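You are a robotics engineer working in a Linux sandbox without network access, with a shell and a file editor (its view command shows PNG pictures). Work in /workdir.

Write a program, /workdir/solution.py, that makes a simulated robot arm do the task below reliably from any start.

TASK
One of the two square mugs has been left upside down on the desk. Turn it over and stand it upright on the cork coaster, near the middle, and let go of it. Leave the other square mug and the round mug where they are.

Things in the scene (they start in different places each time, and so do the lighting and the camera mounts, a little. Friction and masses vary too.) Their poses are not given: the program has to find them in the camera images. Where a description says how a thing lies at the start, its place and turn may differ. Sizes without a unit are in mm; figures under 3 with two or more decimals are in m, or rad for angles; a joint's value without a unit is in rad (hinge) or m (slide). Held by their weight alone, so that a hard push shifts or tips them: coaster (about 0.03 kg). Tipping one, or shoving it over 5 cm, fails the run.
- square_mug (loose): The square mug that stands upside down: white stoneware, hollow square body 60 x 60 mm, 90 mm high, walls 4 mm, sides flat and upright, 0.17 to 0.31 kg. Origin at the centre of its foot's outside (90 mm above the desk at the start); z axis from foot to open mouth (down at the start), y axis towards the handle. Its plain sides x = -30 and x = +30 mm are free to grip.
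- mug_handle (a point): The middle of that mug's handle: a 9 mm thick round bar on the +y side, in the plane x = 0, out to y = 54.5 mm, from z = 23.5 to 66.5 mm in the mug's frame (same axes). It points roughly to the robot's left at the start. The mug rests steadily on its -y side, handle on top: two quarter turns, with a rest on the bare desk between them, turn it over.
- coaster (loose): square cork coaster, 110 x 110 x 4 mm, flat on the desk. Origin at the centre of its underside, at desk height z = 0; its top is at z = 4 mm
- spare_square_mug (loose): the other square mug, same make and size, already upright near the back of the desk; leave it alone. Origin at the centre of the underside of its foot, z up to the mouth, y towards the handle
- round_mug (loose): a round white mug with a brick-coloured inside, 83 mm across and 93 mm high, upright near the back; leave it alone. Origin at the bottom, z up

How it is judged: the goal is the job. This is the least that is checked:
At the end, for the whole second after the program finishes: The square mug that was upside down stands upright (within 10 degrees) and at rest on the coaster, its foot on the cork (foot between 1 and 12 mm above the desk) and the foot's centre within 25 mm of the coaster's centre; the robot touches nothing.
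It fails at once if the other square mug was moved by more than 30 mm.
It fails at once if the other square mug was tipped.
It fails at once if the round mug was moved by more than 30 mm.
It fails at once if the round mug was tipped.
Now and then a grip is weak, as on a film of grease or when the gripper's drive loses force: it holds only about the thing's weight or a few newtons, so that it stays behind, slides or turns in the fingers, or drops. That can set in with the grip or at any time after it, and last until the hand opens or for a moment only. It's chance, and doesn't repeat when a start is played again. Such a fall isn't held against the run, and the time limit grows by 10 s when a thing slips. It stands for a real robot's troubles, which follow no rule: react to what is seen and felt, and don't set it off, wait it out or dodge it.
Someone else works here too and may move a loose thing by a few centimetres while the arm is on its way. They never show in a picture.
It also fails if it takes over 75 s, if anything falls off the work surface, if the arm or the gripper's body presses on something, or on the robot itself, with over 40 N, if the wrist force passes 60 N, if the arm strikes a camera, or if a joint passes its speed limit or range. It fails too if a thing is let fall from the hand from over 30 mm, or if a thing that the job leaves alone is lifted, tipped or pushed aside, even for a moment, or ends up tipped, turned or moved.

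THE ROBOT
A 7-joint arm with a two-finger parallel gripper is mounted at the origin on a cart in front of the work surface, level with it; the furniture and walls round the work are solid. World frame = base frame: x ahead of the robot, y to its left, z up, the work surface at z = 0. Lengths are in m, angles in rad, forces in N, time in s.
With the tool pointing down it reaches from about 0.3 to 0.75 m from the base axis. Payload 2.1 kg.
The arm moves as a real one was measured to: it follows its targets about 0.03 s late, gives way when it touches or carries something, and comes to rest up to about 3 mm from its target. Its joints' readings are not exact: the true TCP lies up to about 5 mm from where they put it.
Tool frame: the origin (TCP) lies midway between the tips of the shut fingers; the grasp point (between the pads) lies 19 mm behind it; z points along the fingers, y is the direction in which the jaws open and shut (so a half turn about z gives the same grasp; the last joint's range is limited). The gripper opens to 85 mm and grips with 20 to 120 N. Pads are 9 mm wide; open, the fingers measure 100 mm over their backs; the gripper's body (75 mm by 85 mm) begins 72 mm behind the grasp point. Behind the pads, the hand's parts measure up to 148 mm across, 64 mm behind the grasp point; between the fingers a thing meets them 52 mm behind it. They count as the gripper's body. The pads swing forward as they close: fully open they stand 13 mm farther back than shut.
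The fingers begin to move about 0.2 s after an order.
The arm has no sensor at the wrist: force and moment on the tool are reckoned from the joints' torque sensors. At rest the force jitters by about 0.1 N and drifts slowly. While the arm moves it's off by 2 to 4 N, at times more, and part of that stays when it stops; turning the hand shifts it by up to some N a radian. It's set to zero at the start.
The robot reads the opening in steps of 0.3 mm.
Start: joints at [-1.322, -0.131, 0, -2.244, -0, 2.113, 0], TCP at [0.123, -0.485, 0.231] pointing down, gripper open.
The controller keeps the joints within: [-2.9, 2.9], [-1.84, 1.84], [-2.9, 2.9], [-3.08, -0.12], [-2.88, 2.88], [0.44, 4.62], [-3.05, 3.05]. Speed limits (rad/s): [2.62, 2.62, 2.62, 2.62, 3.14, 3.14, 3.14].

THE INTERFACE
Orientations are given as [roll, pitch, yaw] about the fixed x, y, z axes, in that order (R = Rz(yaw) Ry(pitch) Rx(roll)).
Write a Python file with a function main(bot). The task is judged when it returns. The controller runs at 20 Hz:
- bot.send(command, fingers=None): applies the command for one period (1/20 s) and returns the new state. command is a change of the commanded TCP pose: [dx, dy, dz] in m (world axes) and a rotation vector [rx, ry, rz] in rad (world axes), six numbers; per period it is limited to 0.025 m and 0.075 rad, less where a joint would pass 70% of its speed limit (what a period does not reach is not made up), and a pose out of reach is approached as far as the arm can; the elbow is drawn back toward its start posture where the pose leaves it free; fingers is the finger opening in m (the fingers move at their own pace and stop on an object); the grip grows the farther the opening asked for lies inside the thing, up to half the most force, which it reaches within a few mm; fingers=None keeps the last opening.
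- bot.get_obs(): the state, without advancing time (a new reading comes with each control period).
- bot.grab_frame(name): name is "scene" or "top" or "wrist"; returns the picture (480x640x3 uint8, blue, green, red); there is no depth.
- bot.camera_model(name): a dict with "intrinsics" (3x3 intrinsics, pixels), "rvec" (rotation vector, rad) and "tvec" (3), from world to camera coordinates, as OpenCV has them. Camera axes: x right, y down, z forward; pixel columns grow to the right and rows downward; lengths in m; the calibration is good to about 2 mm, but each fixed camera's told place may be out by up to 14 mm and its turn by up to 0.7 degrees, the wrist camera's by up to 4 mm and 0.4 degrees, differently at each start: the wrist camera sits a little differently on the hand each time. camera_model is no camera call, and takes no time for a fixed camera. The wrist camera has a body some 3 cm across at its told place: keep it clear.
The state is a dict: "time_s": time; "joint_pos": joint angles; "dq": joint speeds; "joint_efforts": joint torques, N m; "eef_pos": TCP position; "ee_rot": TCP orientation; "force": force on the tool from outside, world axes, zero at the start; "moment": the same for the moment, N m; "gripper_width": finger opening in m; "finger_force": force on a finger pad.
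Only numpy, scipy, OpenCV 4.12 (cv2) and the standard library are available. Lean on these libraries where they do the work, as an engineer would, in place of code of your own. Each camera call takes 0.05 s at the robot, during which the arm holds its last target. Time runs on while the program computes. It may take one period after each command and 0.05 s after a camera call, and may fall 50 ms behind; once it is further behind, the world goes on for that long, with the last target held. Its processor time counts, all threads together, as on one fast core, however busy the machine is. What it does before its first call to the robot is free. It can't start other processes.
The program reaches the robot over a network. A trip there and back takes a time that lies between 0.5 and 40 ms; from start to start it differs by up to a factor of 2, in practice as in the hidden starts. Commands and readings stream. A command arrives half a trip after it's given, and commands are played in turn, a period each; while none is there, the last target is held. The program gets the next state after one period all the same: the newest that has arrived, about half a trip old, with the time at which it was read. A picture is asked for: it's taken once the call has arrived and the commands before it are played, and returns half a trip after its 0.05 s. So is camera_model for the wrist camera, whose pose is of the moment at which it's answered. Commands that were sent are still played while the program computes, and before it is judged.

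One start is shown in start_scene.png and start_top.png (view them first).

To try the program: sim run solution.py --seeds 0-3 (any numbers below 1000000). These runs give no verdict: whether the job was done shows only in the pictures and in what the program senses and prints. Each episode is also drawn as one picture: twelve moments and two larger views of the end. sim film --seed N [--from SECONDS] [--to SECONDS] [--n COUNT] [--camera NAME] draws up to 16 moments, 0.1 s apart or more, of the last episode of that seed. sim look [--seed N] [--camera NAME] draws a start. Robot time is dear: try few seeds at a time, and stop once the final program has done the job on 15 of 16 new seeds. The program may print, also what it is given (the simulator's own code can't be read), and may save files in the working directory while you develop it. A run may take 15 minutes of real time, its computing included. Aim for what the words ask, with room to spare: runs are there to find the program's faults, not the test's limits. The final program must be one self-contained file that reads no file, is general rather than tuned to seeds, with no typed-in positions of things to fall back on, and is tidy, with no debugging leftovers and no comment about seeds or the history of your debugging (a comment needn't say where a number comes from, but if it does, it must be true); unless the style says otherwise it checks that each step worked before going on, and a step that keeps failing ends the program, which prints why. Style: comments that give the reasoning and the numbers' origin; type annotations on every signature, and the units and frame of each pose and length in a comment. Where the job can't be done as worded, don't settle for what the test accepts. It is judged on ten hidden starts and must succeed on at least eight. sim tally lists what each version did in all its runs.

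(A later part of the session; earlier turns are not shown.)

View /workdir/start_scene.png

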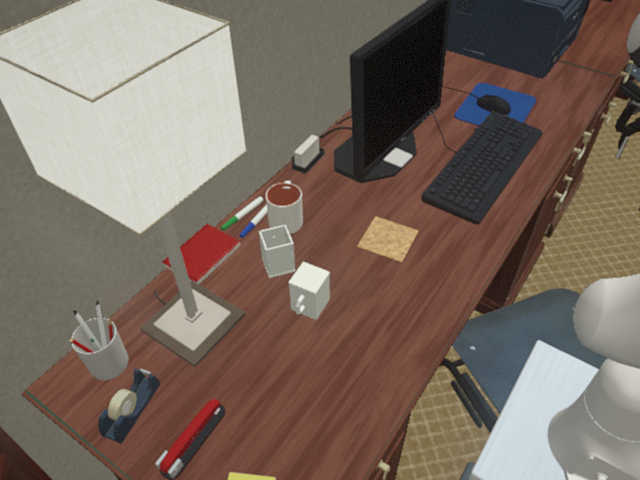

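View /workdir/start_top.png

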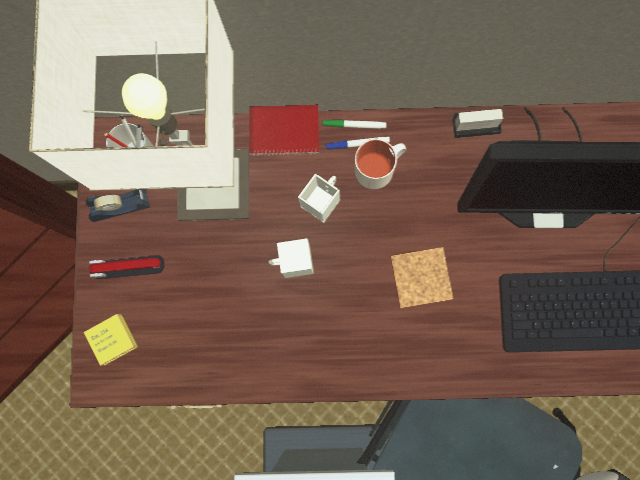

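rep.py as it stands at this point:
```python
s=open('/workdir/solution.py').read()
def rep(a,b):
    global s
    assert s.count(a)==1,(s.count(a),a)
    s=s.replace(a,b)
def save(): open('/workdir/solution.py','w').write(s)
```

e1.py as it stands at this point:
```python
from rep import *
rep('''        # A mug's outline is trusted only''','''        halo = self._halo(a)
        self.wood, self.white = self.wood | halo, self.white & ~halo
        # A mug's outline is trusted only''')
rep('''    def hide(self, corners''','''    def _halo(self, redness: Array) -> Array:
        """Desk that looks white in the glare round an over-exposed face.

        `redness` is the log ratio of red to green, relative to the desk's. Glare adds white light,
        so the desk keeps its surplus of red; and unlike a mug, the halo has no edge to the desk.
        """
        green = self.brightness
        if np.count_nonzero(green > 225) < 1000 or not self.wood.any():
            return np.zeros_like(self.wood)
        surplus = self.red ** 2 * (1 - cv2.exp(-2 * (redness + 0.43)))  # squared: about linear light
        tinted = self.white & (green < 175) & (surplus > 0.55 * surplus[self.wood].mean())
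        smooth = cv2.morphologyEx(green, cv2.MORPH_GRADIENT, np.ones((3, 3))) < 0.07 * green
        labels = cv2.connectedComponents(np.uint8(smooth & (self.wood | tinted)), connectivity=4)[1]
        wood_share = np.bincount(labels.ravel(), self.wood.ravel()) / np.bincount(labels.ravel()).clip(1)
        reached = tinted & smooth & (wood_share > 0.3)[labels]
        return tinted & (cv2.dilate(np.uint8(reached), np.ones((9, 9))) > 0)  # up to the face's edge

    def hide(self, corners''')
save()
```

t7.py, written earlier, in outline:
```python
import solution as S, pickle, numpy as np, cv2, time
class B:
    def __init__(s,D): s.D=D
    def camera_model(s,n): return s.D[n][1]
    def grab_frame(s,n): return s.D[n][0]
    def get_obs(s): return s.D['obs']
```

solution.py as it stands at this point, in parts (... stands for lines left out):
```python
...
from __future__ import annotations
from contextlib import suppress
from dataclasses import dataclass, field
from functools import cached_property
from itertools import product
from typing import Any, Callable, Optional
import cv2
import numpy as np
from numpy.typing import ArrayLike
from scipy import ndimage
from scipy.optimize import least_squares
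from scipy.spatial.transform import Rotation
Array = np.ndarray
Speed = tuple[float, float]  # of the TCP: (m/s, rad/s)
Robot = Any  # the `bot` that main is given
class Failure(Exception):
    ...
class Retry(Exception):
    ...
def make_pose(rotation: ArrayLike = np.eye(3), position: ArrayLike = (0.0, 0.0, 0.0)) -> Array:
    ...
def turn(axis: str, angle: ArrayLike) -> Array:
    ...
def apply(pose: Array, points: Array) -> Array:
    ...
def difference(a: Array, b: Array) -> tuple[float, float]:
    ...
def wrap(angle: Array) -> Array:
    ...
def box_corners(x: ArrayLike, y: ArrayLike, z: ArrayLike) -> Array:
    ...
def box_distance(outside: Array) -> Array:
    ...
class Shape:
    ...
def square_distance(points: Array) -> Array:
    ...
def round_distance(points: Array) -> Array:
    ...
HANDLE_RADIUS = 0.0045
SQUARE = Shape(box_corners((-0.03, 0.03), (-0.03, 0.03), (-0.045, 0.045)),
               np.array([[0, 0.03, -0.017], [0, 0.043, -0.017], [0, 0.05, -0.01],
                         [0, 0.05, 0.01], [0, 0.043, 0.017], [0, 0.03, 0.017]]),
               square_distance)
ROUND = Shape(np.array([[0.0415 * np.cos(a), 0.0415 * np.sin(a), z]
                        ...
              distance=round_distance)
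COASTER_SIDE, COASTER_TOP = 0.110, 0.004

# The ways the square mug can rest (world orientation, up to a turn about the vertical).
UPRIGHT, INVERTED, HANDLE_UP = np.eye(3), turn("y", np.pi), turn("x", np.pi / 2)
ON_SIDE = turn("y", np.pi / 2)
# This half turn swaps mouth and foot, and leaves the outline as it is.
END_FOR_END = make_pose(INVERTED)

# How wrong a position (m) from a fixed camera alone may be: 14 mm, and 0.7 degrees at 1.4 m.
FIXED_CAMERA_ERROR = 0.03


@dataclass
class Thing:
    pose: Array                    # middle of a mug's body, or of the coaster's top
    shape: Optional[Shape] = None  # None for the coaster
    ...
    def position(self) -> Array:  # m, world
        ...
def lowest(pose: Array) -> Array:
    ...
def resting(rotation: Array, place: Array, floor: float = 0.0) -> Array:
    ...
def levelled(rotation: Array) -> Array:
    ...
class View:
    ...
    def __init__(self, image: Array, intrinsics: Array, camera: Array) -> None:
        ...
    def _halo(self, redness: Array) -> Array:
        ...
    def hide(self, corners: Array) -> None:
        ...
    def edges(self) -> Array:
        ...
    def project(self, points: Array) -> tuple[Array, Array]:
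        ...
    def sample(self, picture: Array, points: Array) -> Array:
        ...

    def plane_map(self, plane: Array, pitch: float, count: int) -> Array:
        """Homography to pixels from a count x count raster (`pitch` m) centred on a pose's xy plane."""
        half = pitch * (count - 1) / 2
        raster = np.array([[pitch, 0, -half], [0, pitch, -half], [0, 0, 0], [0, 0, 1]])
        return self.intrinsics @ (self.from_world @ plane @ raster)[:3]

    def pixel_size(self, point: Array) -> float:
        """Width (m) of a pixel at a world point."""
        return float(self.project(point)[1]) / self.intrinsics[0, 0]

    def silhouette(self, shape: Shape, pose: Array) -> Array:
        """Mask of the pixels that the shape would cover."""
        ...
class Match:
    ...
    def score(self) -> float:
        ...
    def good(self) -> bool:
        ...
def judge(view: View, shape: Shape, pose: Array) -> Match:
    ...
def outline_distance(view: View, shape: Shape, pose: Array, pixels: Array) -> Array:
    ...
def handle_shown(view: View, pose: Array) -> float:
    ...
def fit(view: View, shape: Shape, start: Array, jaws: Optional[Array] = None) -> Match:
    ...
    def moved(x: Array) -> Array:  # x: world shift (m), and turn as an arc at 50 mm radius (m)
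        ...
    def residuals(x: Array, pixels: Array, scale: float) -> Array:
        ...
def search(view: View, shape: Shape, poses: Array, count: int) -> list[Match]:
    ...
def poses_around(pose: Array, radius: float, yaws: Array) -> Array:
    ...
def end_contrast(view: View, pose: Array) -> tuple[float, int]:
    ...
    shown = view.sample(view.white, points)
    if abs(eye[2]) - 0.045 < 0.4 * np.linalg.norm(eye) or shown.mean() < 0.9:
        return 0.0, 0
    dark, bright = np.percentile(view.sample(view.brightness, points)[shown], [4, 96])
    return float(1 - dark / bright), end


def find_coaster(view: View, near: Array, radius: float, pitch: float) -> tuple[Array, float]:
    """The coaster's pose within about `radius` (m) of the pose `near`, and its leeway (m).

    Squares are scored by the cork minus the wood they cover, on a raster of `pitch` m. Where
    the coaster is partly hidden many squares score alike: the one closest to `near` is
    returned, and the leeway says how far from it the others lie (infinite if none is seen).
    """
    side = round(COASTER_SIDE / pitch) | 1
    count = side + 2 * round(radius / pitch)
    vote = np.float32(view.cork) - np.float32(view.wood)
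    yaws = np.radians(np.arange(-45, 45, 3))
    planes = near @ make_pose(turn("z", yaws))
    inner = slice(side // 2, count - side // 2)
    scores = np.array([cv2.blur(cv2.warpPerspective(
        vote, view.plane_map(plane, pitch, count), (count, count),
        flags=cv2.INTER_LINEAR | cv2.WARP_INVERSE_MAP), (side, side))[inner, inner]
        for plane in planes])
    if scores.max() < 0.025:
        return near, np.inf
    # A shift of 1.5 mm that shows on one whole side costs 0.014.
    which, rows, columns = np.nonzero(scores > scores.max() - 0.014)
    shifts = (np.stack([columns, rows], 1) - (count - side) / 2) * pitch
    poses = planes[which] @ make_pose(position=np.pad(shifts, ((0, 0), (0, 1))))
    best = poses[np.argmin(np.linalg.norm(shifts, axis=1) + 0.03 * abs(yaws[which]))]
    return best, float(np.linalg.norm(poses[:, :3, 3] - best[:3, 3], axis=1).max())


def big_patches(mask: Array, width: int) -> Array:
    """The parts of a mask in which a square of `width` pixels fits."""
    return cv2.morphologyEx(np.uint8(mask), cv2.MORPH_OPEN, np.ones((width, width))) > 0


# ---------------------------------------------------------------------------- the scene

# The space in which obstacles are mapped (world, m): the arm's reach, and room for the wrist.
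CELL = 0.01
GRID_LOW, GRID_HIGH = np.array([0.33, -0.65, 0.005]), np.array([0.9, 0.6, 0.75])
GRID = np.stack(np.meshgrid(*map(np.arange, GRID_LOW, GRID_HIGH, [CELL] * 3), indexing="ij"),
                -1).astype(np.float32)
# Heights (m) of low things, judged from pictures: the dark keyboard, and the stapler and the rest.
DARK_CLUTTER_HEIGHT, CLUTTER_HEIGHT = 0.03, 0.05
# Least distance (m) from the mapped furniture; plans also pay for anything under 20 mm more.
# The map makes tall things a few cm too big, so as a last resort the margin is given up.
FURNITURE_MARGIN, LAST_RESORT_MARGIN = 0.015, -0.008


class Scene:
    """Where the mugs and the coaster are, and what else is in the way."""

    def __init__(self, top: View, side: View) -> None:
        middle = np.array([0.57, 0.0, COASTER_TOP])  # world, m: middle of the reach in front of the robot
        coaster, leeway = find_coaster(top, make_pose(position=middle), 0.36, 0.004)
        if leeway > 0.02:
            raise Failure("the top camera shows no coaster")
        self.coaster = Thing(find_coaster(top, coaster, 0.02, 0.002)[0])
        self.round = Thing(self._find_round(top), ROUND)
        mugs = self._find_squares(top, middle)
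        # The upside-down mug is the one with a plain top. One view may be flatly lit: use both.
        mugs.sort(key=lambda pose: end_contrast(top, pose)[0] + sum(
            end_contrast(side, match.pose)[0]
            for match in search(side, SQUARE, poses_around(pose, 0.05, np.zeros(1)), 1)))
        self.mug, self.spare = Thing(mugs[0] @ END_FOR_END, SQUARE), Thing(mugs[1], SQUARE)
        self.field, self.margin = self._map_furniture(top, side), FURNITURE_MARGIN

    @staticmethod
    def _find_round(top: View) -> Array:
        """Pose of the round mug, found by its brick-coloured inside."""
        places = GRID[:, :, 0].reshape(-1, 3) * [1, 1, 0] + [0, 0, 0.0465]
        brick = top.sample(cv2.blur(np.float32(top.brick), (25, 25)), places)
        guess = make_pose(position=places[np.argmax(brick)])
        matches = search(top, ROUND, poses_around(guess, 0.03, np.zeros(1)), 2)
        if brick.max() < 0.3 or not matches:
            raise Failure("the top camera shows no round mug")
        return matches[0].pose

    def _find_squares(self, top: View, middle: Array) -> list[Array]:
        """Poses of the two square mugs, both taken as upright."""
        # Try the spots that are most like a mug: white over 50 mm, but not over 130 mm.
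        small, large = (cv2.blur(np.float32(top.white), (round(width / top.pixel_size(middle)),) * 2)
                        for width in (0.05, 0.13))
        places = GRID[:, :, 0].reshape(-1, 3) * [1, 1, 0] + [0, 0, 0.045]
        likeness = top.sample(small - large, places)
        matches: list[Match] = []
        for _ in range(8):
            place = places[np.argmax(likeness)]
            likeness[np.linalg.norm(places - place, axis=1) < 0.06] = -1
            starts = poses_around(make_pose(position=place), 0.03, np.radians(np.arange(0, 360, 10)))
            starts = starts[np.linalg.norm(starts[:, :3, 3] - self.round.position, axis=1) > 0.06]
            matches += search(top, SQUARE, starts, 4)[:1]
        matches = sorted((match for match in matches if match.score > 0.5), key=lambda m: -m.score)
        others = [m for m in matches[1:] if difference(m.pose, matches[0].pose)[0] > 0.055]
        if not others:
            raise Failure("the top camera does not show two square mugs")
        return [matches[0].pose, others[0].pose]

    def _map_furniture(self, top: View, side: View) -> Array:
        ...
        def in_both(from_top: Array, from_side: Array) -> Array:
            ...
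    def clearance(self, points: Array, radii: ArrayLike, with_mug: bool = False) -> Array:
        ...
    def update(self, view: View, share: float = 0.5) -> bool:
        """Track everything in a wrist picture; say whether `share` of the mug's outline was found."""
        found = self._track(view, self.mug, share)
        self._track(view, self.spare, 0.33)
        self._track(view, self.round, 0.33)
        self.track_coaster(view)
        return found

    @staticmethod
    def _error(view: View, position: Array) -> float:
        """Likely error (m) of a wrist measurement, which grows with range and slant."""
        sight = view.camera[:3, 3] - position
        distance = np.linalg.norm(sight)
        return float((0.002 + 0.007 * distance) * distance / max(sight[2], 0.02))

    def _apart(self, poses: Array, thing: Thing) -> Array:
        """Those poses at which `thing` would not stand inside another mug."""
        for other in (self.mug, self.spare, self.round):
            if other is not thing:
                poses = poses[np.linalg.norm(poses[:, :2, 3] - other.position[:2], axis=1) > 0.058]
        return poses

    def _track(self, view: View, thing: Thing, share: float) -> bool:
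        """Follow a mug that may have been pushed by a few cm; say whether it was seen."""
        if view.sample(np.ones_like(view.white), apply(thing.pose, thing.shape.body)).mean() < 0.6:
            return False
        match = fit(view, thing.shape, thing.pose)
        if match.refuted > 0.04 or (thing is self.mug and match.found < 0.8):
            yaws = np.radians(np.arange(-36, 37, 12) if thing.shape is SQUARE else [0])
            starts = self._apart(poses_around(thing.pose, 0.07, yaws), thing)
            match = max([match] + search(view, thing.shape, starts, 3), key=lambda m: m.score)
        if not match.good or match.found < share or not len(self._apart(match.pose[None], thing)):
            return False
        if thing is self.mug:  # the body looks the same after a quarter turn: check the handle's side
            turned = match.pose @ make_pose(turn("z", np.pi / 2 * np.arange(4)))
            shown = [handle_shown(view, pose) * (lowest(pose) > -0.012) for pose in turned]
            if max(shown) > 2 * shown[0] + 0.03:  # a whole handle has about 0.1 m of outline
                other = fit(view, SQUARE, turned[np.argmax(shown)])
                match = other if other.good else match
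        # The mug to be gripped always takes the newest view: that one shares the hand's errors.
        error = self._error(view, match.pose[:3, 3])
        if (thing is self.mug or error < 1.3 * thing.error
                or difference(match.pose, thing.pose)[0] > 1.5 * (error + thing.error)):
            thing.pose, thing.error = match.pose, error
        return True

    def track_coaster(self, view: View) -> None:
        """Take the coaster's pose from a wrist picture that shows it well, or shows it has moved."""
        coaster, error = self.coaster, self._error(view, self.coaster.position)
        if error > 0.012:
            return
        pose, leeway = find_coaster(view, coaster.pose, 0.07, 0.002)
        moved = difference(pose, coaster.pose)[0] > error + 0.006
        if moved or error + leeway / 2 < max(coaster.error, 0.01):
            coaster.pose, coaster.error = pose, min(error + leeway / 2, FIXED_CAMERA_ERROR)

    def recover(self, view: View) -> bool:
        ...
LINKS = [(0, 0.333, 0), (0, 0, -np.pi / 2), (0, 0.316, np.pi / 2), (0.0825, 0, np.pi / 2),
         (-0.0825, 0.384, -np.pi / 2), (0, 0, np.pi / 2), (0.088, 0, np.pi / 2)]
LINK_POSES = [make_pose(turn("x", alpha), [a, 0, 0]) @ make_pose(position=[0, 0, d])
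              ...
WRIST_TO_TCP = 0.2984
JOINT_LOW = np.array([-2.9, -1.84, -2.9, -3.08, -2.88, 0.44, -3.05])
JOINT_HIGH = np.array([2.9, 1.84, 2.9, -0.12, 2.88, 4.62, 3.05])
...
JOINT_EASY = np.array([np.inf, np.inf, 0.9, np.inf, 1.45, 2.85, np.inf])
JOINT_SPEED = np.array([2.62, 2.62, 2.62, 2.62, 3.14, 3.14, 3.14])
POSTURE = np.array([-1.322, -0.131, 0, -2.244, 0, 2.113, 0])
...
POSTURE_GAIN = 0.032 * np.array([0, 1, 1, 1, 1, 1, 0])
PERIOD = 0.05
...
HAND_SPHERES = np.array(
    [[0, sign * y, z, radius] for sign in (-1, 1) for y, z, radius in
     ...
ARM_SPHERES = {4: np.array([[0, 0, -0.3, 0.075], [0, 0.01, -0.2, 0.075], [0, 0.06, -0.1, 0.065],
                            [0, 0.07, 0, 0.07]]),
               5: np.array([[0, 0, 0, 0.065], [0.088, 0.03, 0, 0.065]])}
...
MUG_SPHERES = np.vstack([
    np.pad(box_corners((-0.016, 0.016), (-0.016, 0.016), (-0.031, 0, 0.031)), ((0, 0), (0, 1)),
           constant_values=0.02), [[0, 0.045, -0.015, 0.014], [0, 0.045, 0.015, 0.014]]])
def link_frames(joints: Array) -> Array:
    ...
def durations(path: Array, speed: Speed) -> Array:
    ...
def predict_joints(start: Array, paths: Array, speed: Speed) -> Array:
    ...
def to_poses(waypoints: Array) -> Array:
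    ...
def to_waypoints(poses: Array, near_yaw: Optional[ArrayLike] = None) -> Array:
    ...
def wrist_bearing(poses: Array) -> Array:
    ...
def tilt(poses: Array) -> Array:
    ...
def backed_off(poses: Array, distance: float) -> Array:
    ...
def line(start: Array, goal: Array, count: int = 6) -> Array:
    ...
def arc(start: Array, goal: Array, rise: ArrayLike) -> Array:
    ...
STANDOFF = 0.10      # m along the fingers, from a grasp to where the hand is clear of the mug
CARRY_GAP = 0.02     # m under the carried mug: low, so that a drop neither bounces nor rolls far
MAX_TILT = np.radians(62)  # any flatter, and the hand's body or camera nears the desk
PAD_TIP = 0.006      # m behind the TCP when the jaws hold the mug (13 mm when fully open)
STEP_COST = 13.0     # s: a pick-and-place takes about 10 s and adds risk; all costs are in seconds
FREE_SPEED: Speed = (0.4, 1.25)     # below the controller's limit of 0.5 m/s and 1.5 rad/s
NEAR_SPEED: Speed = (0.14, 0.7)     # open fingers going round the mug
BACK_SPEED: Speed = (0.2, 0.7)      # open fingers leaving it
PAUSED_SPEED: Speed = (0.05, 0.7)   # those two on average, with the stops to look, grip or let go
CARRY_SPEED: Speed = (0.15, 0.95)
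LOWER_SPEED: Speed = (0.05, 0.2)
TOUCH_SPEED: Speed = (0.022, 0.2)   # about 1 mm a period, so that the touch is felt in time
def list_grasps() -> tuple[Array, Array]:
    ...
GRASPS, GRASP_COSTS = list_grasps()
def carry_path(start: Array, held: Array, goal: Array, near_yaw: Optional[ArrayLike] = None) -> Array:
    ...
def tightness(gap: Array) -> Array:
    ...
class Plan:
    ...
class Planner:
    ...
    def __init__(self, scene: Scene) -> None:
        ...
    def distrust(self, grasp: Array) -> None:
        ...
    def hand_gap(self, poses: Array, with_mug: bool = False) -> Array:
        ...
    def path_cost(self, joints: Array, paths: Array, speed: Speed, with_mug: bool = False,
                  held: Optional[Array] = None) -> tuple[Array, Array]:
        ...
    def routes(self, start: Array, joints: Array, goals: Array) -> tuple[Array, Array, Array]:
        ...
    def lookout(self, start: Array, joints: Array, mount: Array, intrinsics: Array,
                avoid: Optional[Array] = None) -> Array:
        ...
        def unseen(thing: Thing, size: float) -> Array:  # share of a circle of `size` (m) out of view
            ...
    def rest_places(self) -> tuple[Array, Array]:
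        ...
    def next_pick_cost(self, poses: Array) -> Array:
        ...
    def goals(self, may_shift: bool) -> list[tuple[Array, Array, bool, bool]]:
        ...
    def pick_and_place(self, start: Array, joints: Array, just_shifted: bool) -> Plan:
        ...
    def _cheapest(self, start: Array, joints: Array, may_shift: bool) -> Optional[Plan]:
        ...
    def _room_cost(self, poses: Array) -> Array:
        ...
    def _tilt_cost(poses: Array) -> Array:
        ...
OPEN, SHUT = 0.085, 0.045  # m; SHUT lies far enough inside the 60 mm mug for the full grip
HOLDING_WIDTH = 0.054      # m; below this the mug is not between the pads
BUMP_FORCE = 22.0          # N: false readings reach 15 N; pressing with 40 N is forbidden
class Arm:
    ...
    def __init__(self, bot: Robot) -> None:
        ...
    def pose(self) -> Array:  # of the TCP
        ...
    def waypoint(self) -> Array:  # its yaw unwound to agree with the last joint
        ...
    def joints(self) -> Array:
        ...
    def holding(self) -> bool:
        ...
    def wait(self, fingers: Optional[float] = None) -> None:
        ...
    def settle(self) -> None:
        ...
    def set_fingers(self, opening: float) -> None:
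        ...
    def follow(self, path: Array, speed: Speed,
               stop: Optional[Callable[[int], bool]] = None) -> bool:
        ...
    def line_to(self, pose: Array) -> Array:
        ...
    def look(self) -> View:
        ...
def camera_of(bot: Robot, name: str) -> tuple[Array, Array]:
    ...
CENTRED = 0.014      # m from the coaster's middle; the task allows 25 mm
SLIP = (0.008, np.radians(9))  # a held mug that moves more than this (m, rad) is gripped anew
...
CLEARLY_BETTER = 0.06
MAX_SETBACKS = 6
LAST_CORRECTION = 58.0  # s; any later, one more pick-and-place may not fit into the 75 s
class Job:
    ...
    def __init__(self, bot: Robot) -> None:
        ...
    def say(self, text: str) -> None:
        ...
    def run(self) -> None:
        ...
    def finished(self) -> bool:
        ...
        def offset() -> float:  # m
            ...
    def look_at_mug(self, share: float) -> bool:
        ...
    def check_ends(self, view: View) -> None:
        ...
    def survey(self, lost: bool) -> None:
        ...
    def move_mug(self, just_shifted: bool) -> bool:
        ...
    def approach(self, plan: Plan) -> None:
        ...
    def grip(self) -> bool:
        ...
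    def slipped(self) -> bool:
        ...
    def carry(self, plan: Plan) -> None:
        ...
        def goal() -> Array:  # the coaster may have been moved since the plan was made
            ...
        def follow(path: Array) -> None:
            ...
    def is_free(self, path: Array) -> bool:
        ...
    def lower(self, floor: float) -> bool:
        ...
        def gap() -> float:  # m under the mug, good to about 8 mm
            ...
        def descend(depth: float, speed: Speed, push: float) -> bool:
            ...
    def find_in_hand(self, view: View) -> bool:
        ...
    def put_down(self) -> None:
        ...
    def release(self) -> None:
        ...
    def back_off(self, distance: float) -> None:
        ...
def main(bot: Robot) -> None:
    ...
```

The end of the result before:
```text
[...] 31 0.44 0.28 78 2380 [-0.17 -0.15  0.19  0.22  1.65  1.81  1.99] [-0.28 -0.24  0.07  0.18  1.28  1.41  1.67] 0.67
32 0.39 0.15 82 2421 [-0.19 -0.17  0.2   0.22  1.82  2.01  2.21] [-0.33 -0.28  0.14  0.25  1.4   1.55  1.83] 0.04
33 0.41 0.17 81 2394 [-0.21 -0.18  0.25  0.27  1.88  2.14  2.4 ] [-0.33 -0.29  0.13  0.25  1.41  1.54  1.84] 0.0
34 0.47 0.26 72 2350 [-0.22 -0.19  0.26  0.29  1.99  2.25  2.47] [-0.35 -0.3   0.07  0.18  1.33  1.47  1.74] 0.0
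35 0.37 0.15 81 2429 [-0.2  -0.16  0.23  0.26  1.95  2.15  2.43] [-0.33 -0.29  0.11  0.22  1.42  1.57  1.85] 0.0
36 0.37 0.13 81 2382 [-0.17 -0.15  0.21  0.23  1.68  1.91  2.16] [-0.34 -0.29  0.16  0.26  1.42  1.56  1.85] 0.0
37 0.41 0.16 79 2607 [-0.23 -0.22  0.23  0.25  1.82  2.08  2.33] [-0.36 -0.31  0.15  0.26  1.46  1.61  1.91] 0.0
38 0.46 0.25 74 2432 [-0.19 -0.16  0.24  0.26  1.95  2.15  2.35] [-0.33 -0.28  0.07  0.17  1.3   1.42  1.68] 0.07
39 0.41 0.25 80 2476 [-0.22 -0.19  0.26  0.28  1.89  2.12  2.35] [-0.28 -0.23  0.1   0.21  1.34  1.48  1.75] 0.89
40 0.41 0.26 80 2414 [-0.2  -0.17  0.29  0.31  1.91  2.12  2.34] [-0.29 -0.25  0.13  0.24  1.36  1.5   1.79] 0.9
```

```bash
cd /workdir && cat > e1.py <<'E'
from rep import *
rep('''    def pixel_size(self''','''    def cork_behind(self, front: float) -> Array:
        """Mask of the cork whose place at desk height has a world x over `front` (m)."""
        rows, columns = np.nonzero(self.cork)
        rays = self.camera[:3, :3] @ np.linalg.inv(self.intrinsics) @ [columns, rows, np.ones(len(rows))]
        mask = np.zeros_like(self.cork)
        mask[rows, columns] = self.camera[0, 3] - self.camera[2, 3] * rays[0] / rays[2].clip(None, -1e-3) > front
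        return mask

    def pixel_size(self'''.replace('''        mask = np.zeros_like(self.cork)
        mask[rows, columns] = self.camera[0, 3] - self.camera[2, 3] * rays[0] / rays[2].clip(None, -1e-3) > front
''','''        x = self.camera[0, 3] + self.camera[2, 3] * rays[0] / np.maximum(-rays[2], 1e-3)
        mask = np.zeros_like(self.cork)
        mask[rows, columns] = x > front
'''))
rep('def find_coaster(view: View, near: Array, radius: float, pitch: float) ->','def find_coaster(view: View, near: Array, radius: float, pitch: float, front: float) ->')
rep('''    returned, and the leeway says how far from it the others lie (infinite if none is seen).
''','''    returned, and the leeway says how far from it the others lie (infinite if none is seen).
    In warm light the carpet has the colour of cork, so cork counts only behind world x = `front` (m).
''')
rep('vote = np.float32(view.cork) -','vote = np.float32(view.cork_behind(front)) -')
rep('''        coaster, leeway = find_coaster(top, make_pose(position=middle), 0.36, 0.004)
''','''        edge = self._find_desk_edge(top)
        self.front = edge + FIXED_CAMERA_ERROR  # world x (m) behind which the wrist camera surely sees desk
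        coaster, leeway = find_coaster(top, make_pose(position=middle), 0.36, 0.004, edge)
''')
rep('find_coaster(top, coaster, 0.02, 0.002)','find_coaster(top, coaster, 0.02, 0.002, edge)')
rep('find_coaster(view, coaster.pose, 0.07, 0.002)','find_coaster(view, coaster.pose, 0.07, 0.002, self.front)')
rep('''    @staticmethod
    def _find_round''','''    @staticmethod
    def _find_desk_edge(top: View) -> float:
        """World x (m) of the desk's front edge: the first line across the reach that is mostly wood."""
        xs, ys = np.arange(0.2, 0.6, 0.004), np.arange(-0.3, 0.3, 0.01)
        wooden = top.sample(top.wood, box_corners(xs, ys, [0])).reshape(len(xs), -1).mean(1) > 0.6
        if not wooden.any():
            raise Failure("the top camera shows no desk")
        return float(xs[np.argmax(wooden)])

    @staticmethod
    def _find_round''')
save()
E
python3 e1.py; awk 'length>110' solution.py; cat > t29.py <<'E'
from t7 import *
import glob
N=len(glob.glob('d/p*.pkl'));out=[]
for i in range(N):
    b,V=load(i)
    try: sc=S.Scene(*V)
    except S.Failure as e: print(i,'FAIL',e);out.append(cv2.resize(b.grab_frame('top')[110:400,170:530],(280,225)));continue
    c=[[round(S.end_contrast(V[0],m.pose)[0],2),round(S.end_contrast(V[1],S.search(V[1],S.SQUARE,S.poses_around(m.pose,.05,np.zeros(1)),1)[0].pose)[0],2)] for m in(sc.mug,sc.spare)]
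    hi=S.GRID[(sc.field<0)&(S.GRID[...,2]>.35)&(S.GRID[...,1]>0)];mo=S.GRID[(sc.field<0)&(S.GRID[...,2]>.15)&(S.GRID[...,1]<-.1)]
    print(i,round(sc.front,3),sc.mug.position[:2],sc.coaster.position[:2],c,[round(S.judge(V[0],m.shape,m.pose).score,2) for m in(sc.mug,sc.spare,sc.round)],'lamp',hi.min(0)[:2],'mon',mo[:,0].min().round(2),mo[:,1].max().round(2),mo[:,2].max().round(2),'lee',round(S.find_coaster(V[0],S.make_pose(position=[.57,0,.004]),.36,.004,sc.front-.03)[1],3))
    im=b.grab_frame('top').copy()
    for m,col in((sc.mug,(0,255,0)),(sc.spare,(255,0,0)),(sc.round,(255,0,255))):
        cv2.drawContours(im,cv2.findContours(V[0].silhouette(m.shape,m.pose),0,1)[0],-1,col,1)
    cv2.polylines(im,[np.int32(V[0].project(S.apply(sc.coaster.pose,.055*np.array([[1,1,0],[1,-1,0],[-1,-1,0],[-1,1,0]])))[0])],True,(255,255,0))
    out.append(cv2.resize(im[110:400,170:530],(280,225),interpolation=cv2.INTER_AREA))
out+=[0*out[0]]*(-len(out)%7)
cv2.imwrite('d/m.png',np.vstack([np.hstack(out[k:k+7]) for k in range(0,len(out),7)]))
E
python3 t29.py
```

View /workdir/d/m.png

```text
0 0.326 [0.544 0.001] [ 0.554 -0.16 ] [[0.01, 0.0], [0.53, 0.32]] [1.0, 1.0, 0.99] lamp [0.58 0.07] mon 0.56 -0.24 0.5 lee 0.002
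1 0.31 [0.479 0.188] [ 0.502 -0.213] [[0.0, 0.01], [0.53, 0.24]] [0.98, 0.97, 0.78] lamp [0.57 0.08] mon 0.55 -0.22 0.5 lee 0.006
2 0.322 [ 0.597 -0.07 ] [ 0.42  -0.171] [[0.0, 0.03], [0.53, 0.39]] [0.98, 1.0, 0.99] lamp [0.58 0.07] mon 0.54 -0.23 0.54 lee 0.005
3 0.318 [ 0.497 -0.124] [ 0.433 -0.241] [[0.0, 0.02], [0.52, 0.29]] [1.0, 1.0, 0.95] lamp [0.57 0.08] mon 0.55 -0.24 0.52 lee 0.007
4 0.322 [ 0.519 -0.064] [ 0.464 -0.211] [[0.0, 0.02], [0.54, 0.38]] [1.0, 1.0, 0.93] lamp [0.57 0.08] mon 0.55 -0.23 0.5 lee 0.007
5 0.318 [0.472 0.077] [ 0.434 -0.217] [[0.0, 0.0], [0.4, 0.23]] [1.0, 1.0, 0.65] lamp [0.58 0.07] mon 0.55 -0.24 0.52 lee 0.006
6 0.306 [ 0.514 -0.052] [ 0.51  -0.259] [[0.0, 0.01], [0.54, 0.23]] [1.0, 0.96, 0.87] lamp [0.57 0.08] mon 0.54 -0.22 0.52 lee 0.006
7 0.314 [ 0.479 -0.112] [ 0.492 -0.297] [[0.02, 0.03], [0.37, 0.35]] [1.0, 1.0, 0.77] lamp [0.58 0.07] mon 0.56 -0.25 0.5 lee 0.006
8 0.314 [0.453 0.035] [ 0.539 -0.182] [[0.0, 0.02], [0.53, 0.34]] [1.0, 1.0, 0.99] lamp [0.58 0.07] mon 0.55 -0.25 0.5 lee 0.004
9 0.338 [0.646 0.061] [ 0.567 -0.277] [[0.0, 0.0], [0.47, 0.21]] [1.0, 1.0, 0.95] lamp [0.58 0.08] mon 0.57 -0.24 0.5 lee 0.006
10 0.318 [ 0.551 -0.074] [ 0.42 -0.22] [[0.0, 0.01], [0.27, 0.35]] [1.0, 1.0, 0.74] lamp [0.58 0.06] mon 0.56 -0.25 0.5 lee 0.006
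11 0.326 [ 0.48 -0.13] [ 0.377 -0.233] [[0.0, 0.02], [0.56, 0.35]] [0.98, 0.69, -0.23] lamp [0.59 0.07] mon 0.56 -0.24 0.5 lee 0.004
12 0.314 [0.591 0.021] [ 0.401 -0.251] [[0.0, 0.0], [0.53, 0.38]] [1.0, 0.98, -0.24] lamp [0.57 0.06] mon 0.55 -0.24 0.54 lee 0.006
13 0.318 [0.442 0.011] [ 0.506 -0.121] [[0.0, 0.0], [0.55, 0.32]] [1.0, 0.97, 0.88] lamp [0.57 0.08] mon 0.54 -0.22 0.52 lee 0.004
14 0.314 [0.553 0.056] [ 0.435 -0.244] [[0.0, 0.01], [0.46, 0.31]] [1.0, 1.0, 0.96] lamp [0.56 0.09] mon 0.54 -0.2 0.56 lee 0.003
15 0.33 [0.541 0.079] [ 0.52 -0.29] [[0.0, 0.01], [0.42, 0.21]] [0.98, 0.98, 0.92] lamp [0.58 0.06] mon 0.55 -0.25 0.5 lee 0.007
16 0.302 [ 0.444 -0.014] [ 0.4   -0.168] [[0.0, 0.02], [0.52, 0.25]] [1.0, 1.0, 0.22] lamp [0.56 0.07] mon 0.53 -0.24 0.54 lee 0.005
17 0.322 [ 0.511 -0.087] [ 0.588 -0.274] [[0.01, 0.0], [0.34, 0.26]] [1.0, 1.0, 0.87] lamp [0.57 0.07] mon 0.54 -0.23 0.52 lee 0.006
18 0.314 [ 0.491 -0.069] [ 0.392 -0.278] [[0.01, 0.01], [0.53, 0.32]] [1.0, 0.88, 0.71] lamp [0.57 0.08] mon 0.55 -0.24 0.5 lee 0.008
19 0.318 [0.553 0.127] [ 0.594 -0.15 ] [[0.0, 0.01], [0.52, 0.26]] [1.0, 1.0, 0.76] lamp [0.58 0.07] mon 0.55 -0.23 0.52 lee 0.004
20 0.322 [0.525 0.093] [ 0.519 -0.175] [[0.01, 0.0], [0.53, 0.25]] [0.96, 1.0, 0.89] lamp [0.58 0.06] mon 0.54 -0.24 0.52 lee 0.004
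21 0.322 [ 0.566 -0.009] [ 0.458 -0.255] [[0.0, 0.02], [0.5, 0.27]] [1.0, 1.0, 0.84] lamp [0.58 0.06] mon 0.55 -0.26 0.5 lee 0.006
22 0.31 [ 0.542 -0.116] [ 0.558 -0.285] [[0.01, 0.05], [0.43, 0.18]] [1.0, 1.0, 0.93] lamp [0.57 0.07] mon 0.54 -0.24 0.52 lee 0.004
23 0.322 [ 0.474 -0.098] [ 0.423 -0.276] [[0.01, 0.01], [0.5, 0.32]] [0.98, 1.0, 0.81] lamp [0.57 0.07] mon 0.55 -0.24 0.5 lee 0.006
24 0.314 [ 0.518 -0.031] [ 0.448 -0.24 ] [[0.0, 0.02], [0.47, 0.33]] [1.0, 1.0, -0.71] lamp [0.57 0.07] mon 0.54 -0.24 0.52 lee 0.006
25 0.31 [0.587 0.141] [ 0.522 -0.164] [[0.0, 0.01], [0.49, 0.27]] [1.0, 0.98, 0.9] lamp [0.57 0.08] mon 0.54 -0.23 0.52 lee 0.006
26 0.318 [ 0.516 -0.156] [ 0.378 -0.259] [[0.0, 0.02], [0.55, 0.32]] [0.98, 1.0, 0.92] lamp [0.58 0.07] mon 0.55 -0.23 0.52 lee 0.006
27 0.314 [0.555 0.01 ] [ 0.525 -0.234] [[0.0, 0.01], [0.55, 0.32]] [1.0, 1.0, 0.23] lamp [0.57 0.08] mon 0.55 -0.23 0.52 lee 0.004
28 0.314 [ 0.621 -0.075] [ 0.394 -0.268] [[0.0, 0.01], [0.4, 0.3]] [1.0, 1.0, 0.98] lamp [0.57 0.07] mon 0.54 -0.24 0.52 lee 0.005
29 0.326 [0.513 0.044] [ 0.494 -0.141] [[0.0, 0.01], [0.54, 0.0]] [1.0, 0.66, 0.61] lamp [0.58 0.09] mon 0.56 -0.25 0.5 lee 0.007
30 0.314 [ 0.433 -0.028] [ 0.545 -0.279] [[0.01, 0.02], [0.54, 0.35]] [1.0, 1.0, 0.77] lamp [0.58 0.09] mon 0.55 -0.23 0.5 lee 0.005
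31 0.322 [0.466 0.01 ] [ 0.442 -0.166] [[0.0, 0.0], [0.55, 0.33]] [1.0, 1.0, 0.87] lamp [0.58 0.08] mon 0.56 -0.23 0.52 lee 0.006
32 0.318 [0.402 0.125] [ 0.542 -0.262] [[0.01, 0.0], [0.47, 0.24]] [1.0, 1.0, 0.74] lamp [0.57 0.07] mon 0.54 -0.26 0.52 lee 0.006
33 0.31 [0.452 0.092] [ 0.411 -0.238] [[0.0, 0.0], [0.46, 0.21]] [1.0, 1.0, 0.91] lamp [0.57 0.08] mon 0.54 -0.22 0.54 lee 0.004
34 0.326 [ 0.556 -0.037] [ 0.537 -0.208] [[0.0, 0.03], [0.49, 0.25]] [1.0, 1.0, 0.94] lamp [0.57 0.08] mon 0.54 -0.22 0.52 lee 0.004
35 0.314 [ 0.508 -0.107] [ 0.534 -0.259] [[0.01, 0.01], [0.49, 0.27]] [1.0, 0.96, 0.63] lamp [0.57 0.07] mon 0.54 -0.24 0.52 lee 0.007
36 0.338 [0.463 0.063] [ 0.477 -0.232] [[0.01, 0.01], [0.43, 0.3]] [0.99, 1.0, 0.75] lamp [0.59 0.07] mon 0.57 -0.25 0.5 lee 0.006
37 0.322 [ 0.612 -0.078] [ 0.388 -0.179] [[0.0, 0.03], [0.53, 0.24]] [0.98, 1.0, 0.91] lamp [0.57 0.08] mon 0.55 -0.23 0.5 lee 0.006
38 0.302 [0.43  0.045] [ 0.478 -0.217] [[0.0, 0.01], [0.46, 0.21]] [1.0, 1.0, 0.88] lamp [0.57 0.07] mon 0.54 -0.24 0.5 lee 0.005
39 0.314 [0.507 0.017] [ 0.435 -0.281] [[0.0, 0.0], [0.55, 0.27]] [1.0, 1.0, 0.88] lamp [0.58 0.07] mon 0.54 -0.24 0.52 lee 0.006
40 0.318 [ 0.441 -0.051] [ 0.566 -0.191] [[0.0, 0.01], [0.4, 0.17]] [1.0, 0.98, 0.79] lamp [0.57 0.09] mon 0.54 -0.22 0.54 lee 0.006
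```

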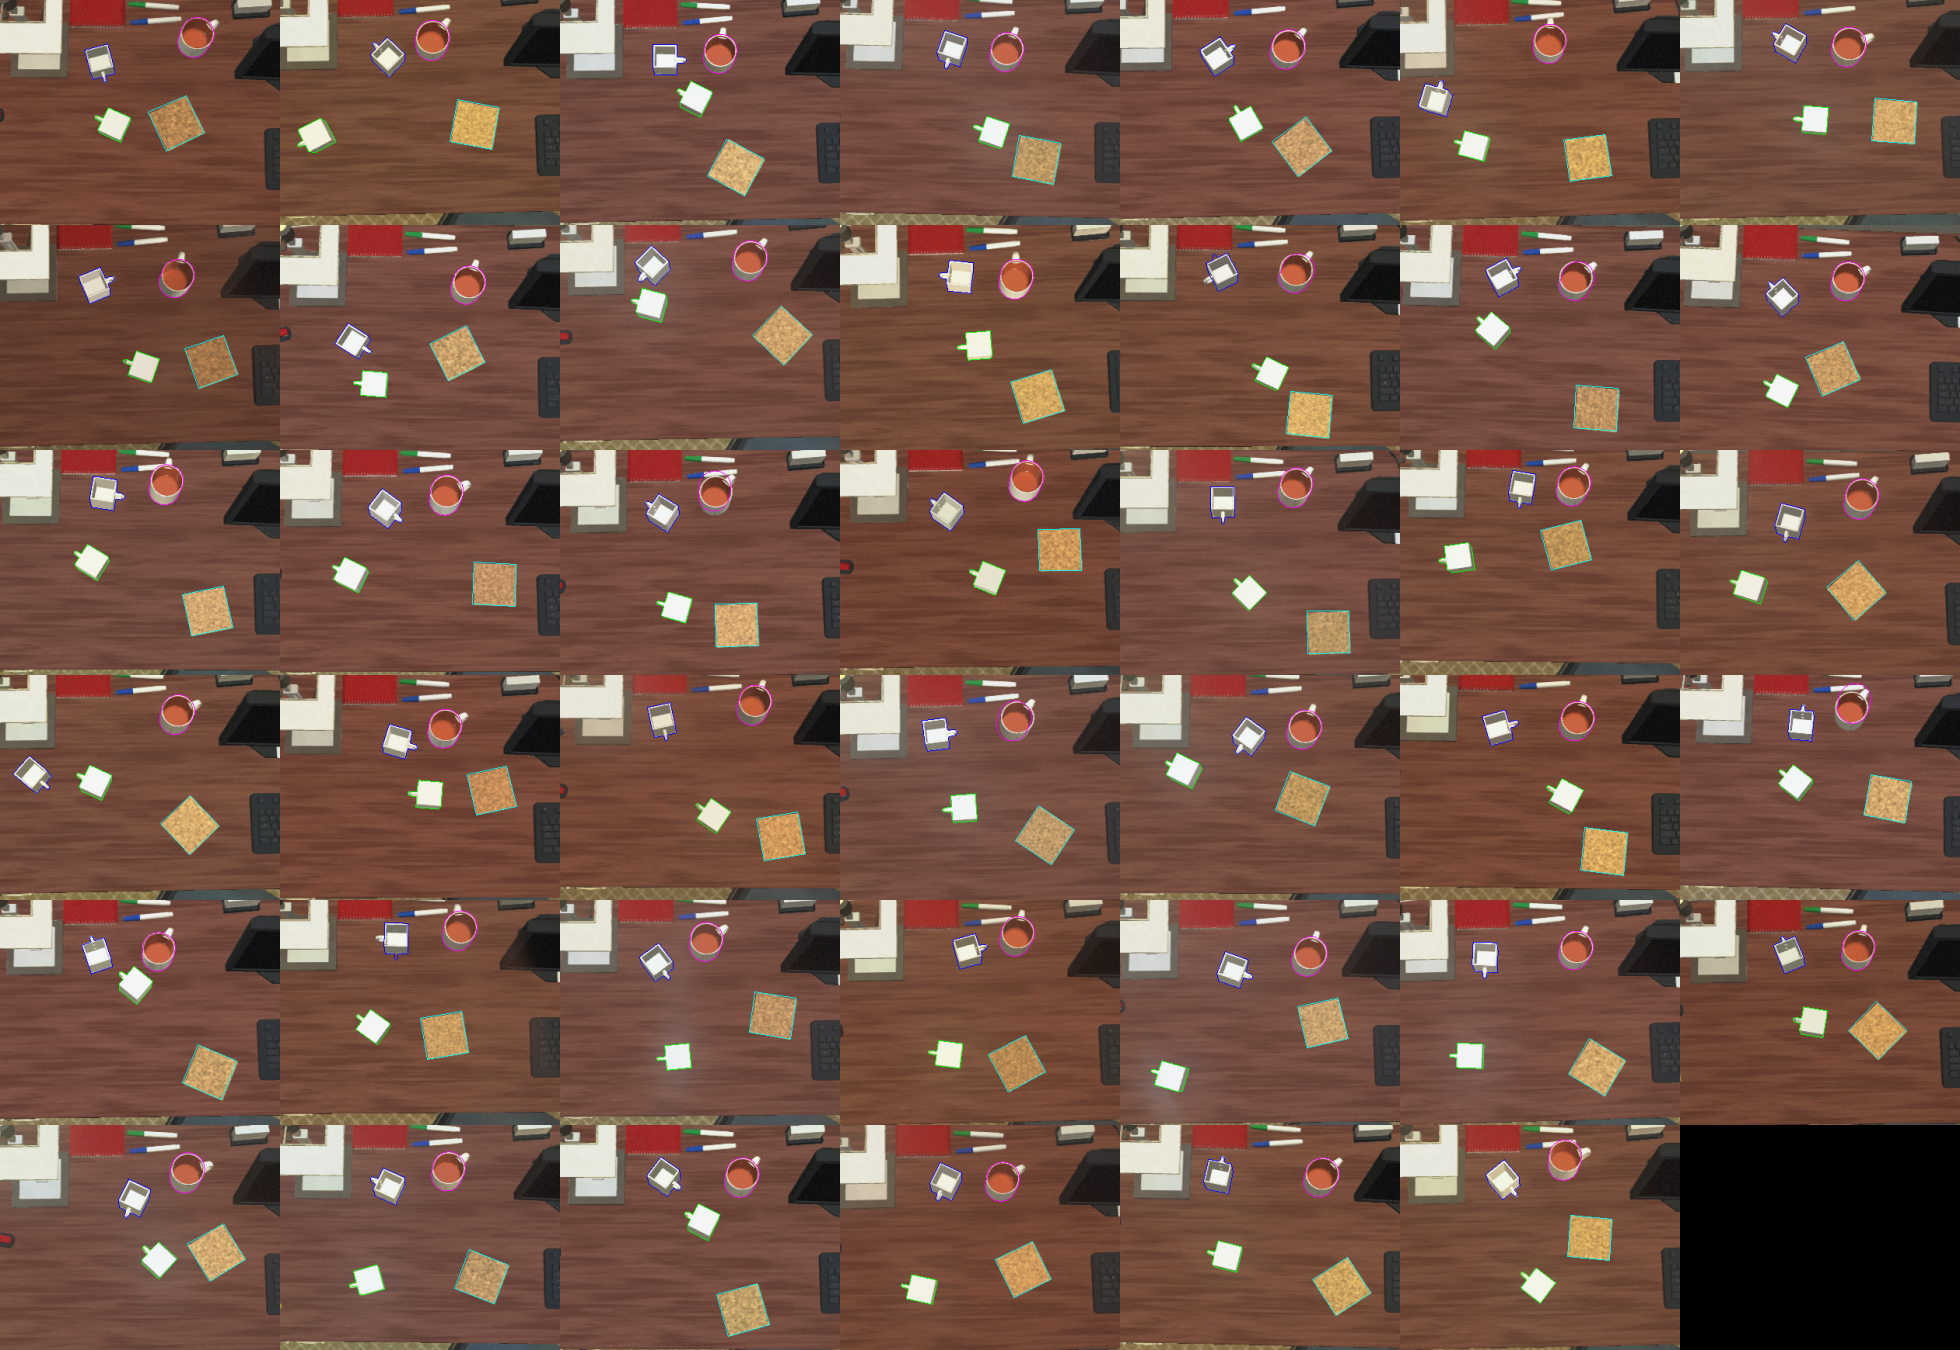

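```bash
cd /workdir && cat > e1.py <<'E'
from rep import *
rep('''        if thing is self.mug:  # the body looks the same after a quarter turn: check the handle's side
            turned = match.pose @ make_pose(turn("z", np.pi / 2 * np.arange(4)))
''','''        if thing.shape is SQUARE:  # check that the handle is on the side where it is thought to be
            turned = match.pose @ QUARTER_TURNS
''')
rep('''END_FOR_END = make_pose(INVERTED)
''','''END_FOR_END = make_pose(INVERTED)
# These turns (mug frame) move the handle to each side in turn, and leave the body as it is.
QUARTER_TURNS = make_pose(turn("z", np.pi / 2 * np.arange(4)))
''')
rep('''        return [matches[0].pose, others[0].pose]
''','''        return [max((fit(top, SQUARE, pose) for pose in match.pose @ QUARTER_TURNS), key=lambda m: m.score).pose
                for match in (matches[0], others[0])]
'''.replace('''        return [max((fit(top, SQUARE, pose) for pose in match.pose @ QUARTER_TURNS), key=lambda m: m.score).pose
                for match in (matches[0], others[0])]
''','''        sides = [[fit(top, SQUARE, pose) for pose in m.pose @ QUARTER_TURNS] for m in (matches[0], others[0])]
        return [max(fits, key=lambda m: m.score).pose for fits in sides]  # the handle's side that fits best
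'''))
save()
E
python3 e1.py; awk 'length>110' solution.py; python3 t29.py | cut -d' ' -f1-20 | grep -o '^[0-9]* \|\]\] \[[^]]*\]' | paste -sd' '; cat t9.py
```

```text
0  ]] [1.0, 1.0, 0.99] 1  ]] [0.98, 0.97, 0.78] 2  ]] [0.98, 1.0, 0.99] 3  ]] [1.0, 1.0, 0.95] 4  ]] [1.0, 1.0, 0.93] 5  ]] [1.0, 1.0, 0.65] 6  ]] [1.0, 0.96, 0.87] 7  ]] [1.0, 1.0, 0.77] 8  ]] [1.0, 1.0, 0.99] 9  ]] [1.0, 1.0, 0.95] 10  ]] [1.0, 1.0, 0.74] 11  ]] [0.98, 0.98, -0.23] 12  ]] [1.0, 0.98, -0.24] 13  ]] [1.0, 0.97, 0.88] 14  ]] [1.0, 1.0, 0.96] 15  ]] [0.98, 0.98, 0.92] 16  ]] [1.0, 1.0, 0.22] 17  ]] [1.0, 1.0, 0.87] 18  ]] [1.0, 0.88, 0.71] 19  ]] [1.0, 1.0, 0.76] 20  ]] [0.96, 1.0, 0.89] 21  ]] [1.0, 1.0, 0.84] 22  ]] [1.0, 1.0, 0.93] 23  ]] [0.98, 1.0, 0.81] 24  ]] [1.0, 1.0, -0.71] 25  ]] [1.0, 0.98, 0.9] 26  ]] [0.98, 1.0, 0.92] 27  ]] [1.0, 1.0, 0.23] 28  ]] [1.0, 1.0, 0.98] 29  ]] [1.0, 1.0, 0.61] 30  ]] [1.0, 1.0, 0.77] 31  ]] [1.0, 1.0, 0.87] 32  ]] [1.0, 1.0, 0.74] 33  ]] [1.0, 1.0, 0.91] 34  ]] [1.0, 1.0, 0.94] 35  ]] [1.0, 0.96, 0.63] 36  ]] [0.99, 1.0, 0.75] 37  ]] [0.98, 1.0, 0.91] 38  ]] [1.0, 1.0, 0.88] 39  ]] [1.0, 1.0, 0.88] 40  ]] [1.0, 0.98, 0.79]
from t7 import *
import sys
def pp(P,*a):
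    try:return P.pick_and_place(*a)
    except S.Failure:return None
def chain(b,sc,verbose=True):
    arm=S.Arm(b);P=S.Planner(sc);w=arm.waypoint;q=arm.joints;txt=[]
    Q=[]
    def go(path,sp=S.FREE_SPEED):
        nonlocal w,q
        ts=np.cumsum(np.r_[0,S.durations(path,sp)+1e-6]);tk=np.arange(-.2,ts[-1]+.4,.1);fine=np.column_stack([np.interp(tk,ts,c) for c in path.T])
        d=S.durations;S.durations=lambda p,s:np.full((1,len(fine)-1),.1-.5/(len(fine)-1))
        qq=S.predict_joints(q,fine[None],sp)[0];S.durations=d;Q.append(qq);q=qq[-1];T=S.to_poses(path[-1]);w=S.to_waypoints(T,S.wrist_bearing(T)-q[6])
        assert abs(w[5]-path[-1,5])<1e-6,(w,path[-1],q)
    t=time.process_time();p=P.lookout(w,q,arm.mount,arm.intrinsics);txt.append(f'look {np.round(p[-1],2)} cpu {time.process_time()-t:.2f}');go(p)
    v=S.View(np.zeros((480,640,3),np.uint8),arm.intrinsics,S.to_poses(w)@arm.mount)
    for k in(sc.mug,sc.spare,sc.round,sc.coaster):
        uv=v.project(k.position)[0];ok=0<uv[0]<640 and 0<uv[1]<330
        if ok:k.error=sc._error(v,k.position)
        txt[-1]+=' %d'%ok
    sh=False;n=0
    for n in range(1,6):
        t=time.process_time();pl=pp(P,w,q,sh);t=time.process_time()-t
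        if pl is None: txt.append('NO PLAN');n=9;break
        pk=sc.mug.pose@pl.grasp;pc=pl.goal@pl.grasp;go(pl.route);go(S.line(w,S.to_waypoints(pk,w[5]),10),(.05,1));q1=q;w1=w
        c=S.carry_path(w,np.linalg.inv(pl.grasp),pl.goal);go(c,S.CARRY_SPEED);q2=q;go(S.line(w,S.to_waypoints(S.backed_off(pc,.1),w[5])),(.05,1))
        txt.append(f'  {"coaster" if pl.on_coaster else "turn" if pl.turns else "shift"} cost {pl.cost:.1f} cpu {t:.2f} pick {w1[[0,1,4,5]].round(2)} place {c[-1,[0,1,4,5]].round(2)} gaps {P.hand_gap(pk):.3f} {P.hand_gap(pc):.3f} jaw {abs(pl.grasp[:3,1]).argmax()} tcp {pl.grasp[:3,3]} q {q1[4:].round(1)} {q2[4:].round(1)} m{sc.margin}')
        sc.mug.pose=pl.goal;sh=not pl.turns
        if pl.on_coaster:
            try:p=P.lookout(w,q,arm.mount,arm.intrinsics);txt.append(f'  end look {p[-1].round(2)}')
            except S.Failure as e: txt.append('NO END LOOK');n=8
            break
    Q=np.vstack(Q);chain.q=abs(Q).max(0);txt.append(f'  qmax {chain.q.round(2)}')
    return n,'\n'.join(txt)
if __name__=='__main__':
    for i in range(10):
        b,V=load(i);print(i,chain(b,S.Scene(*V))[1])
```

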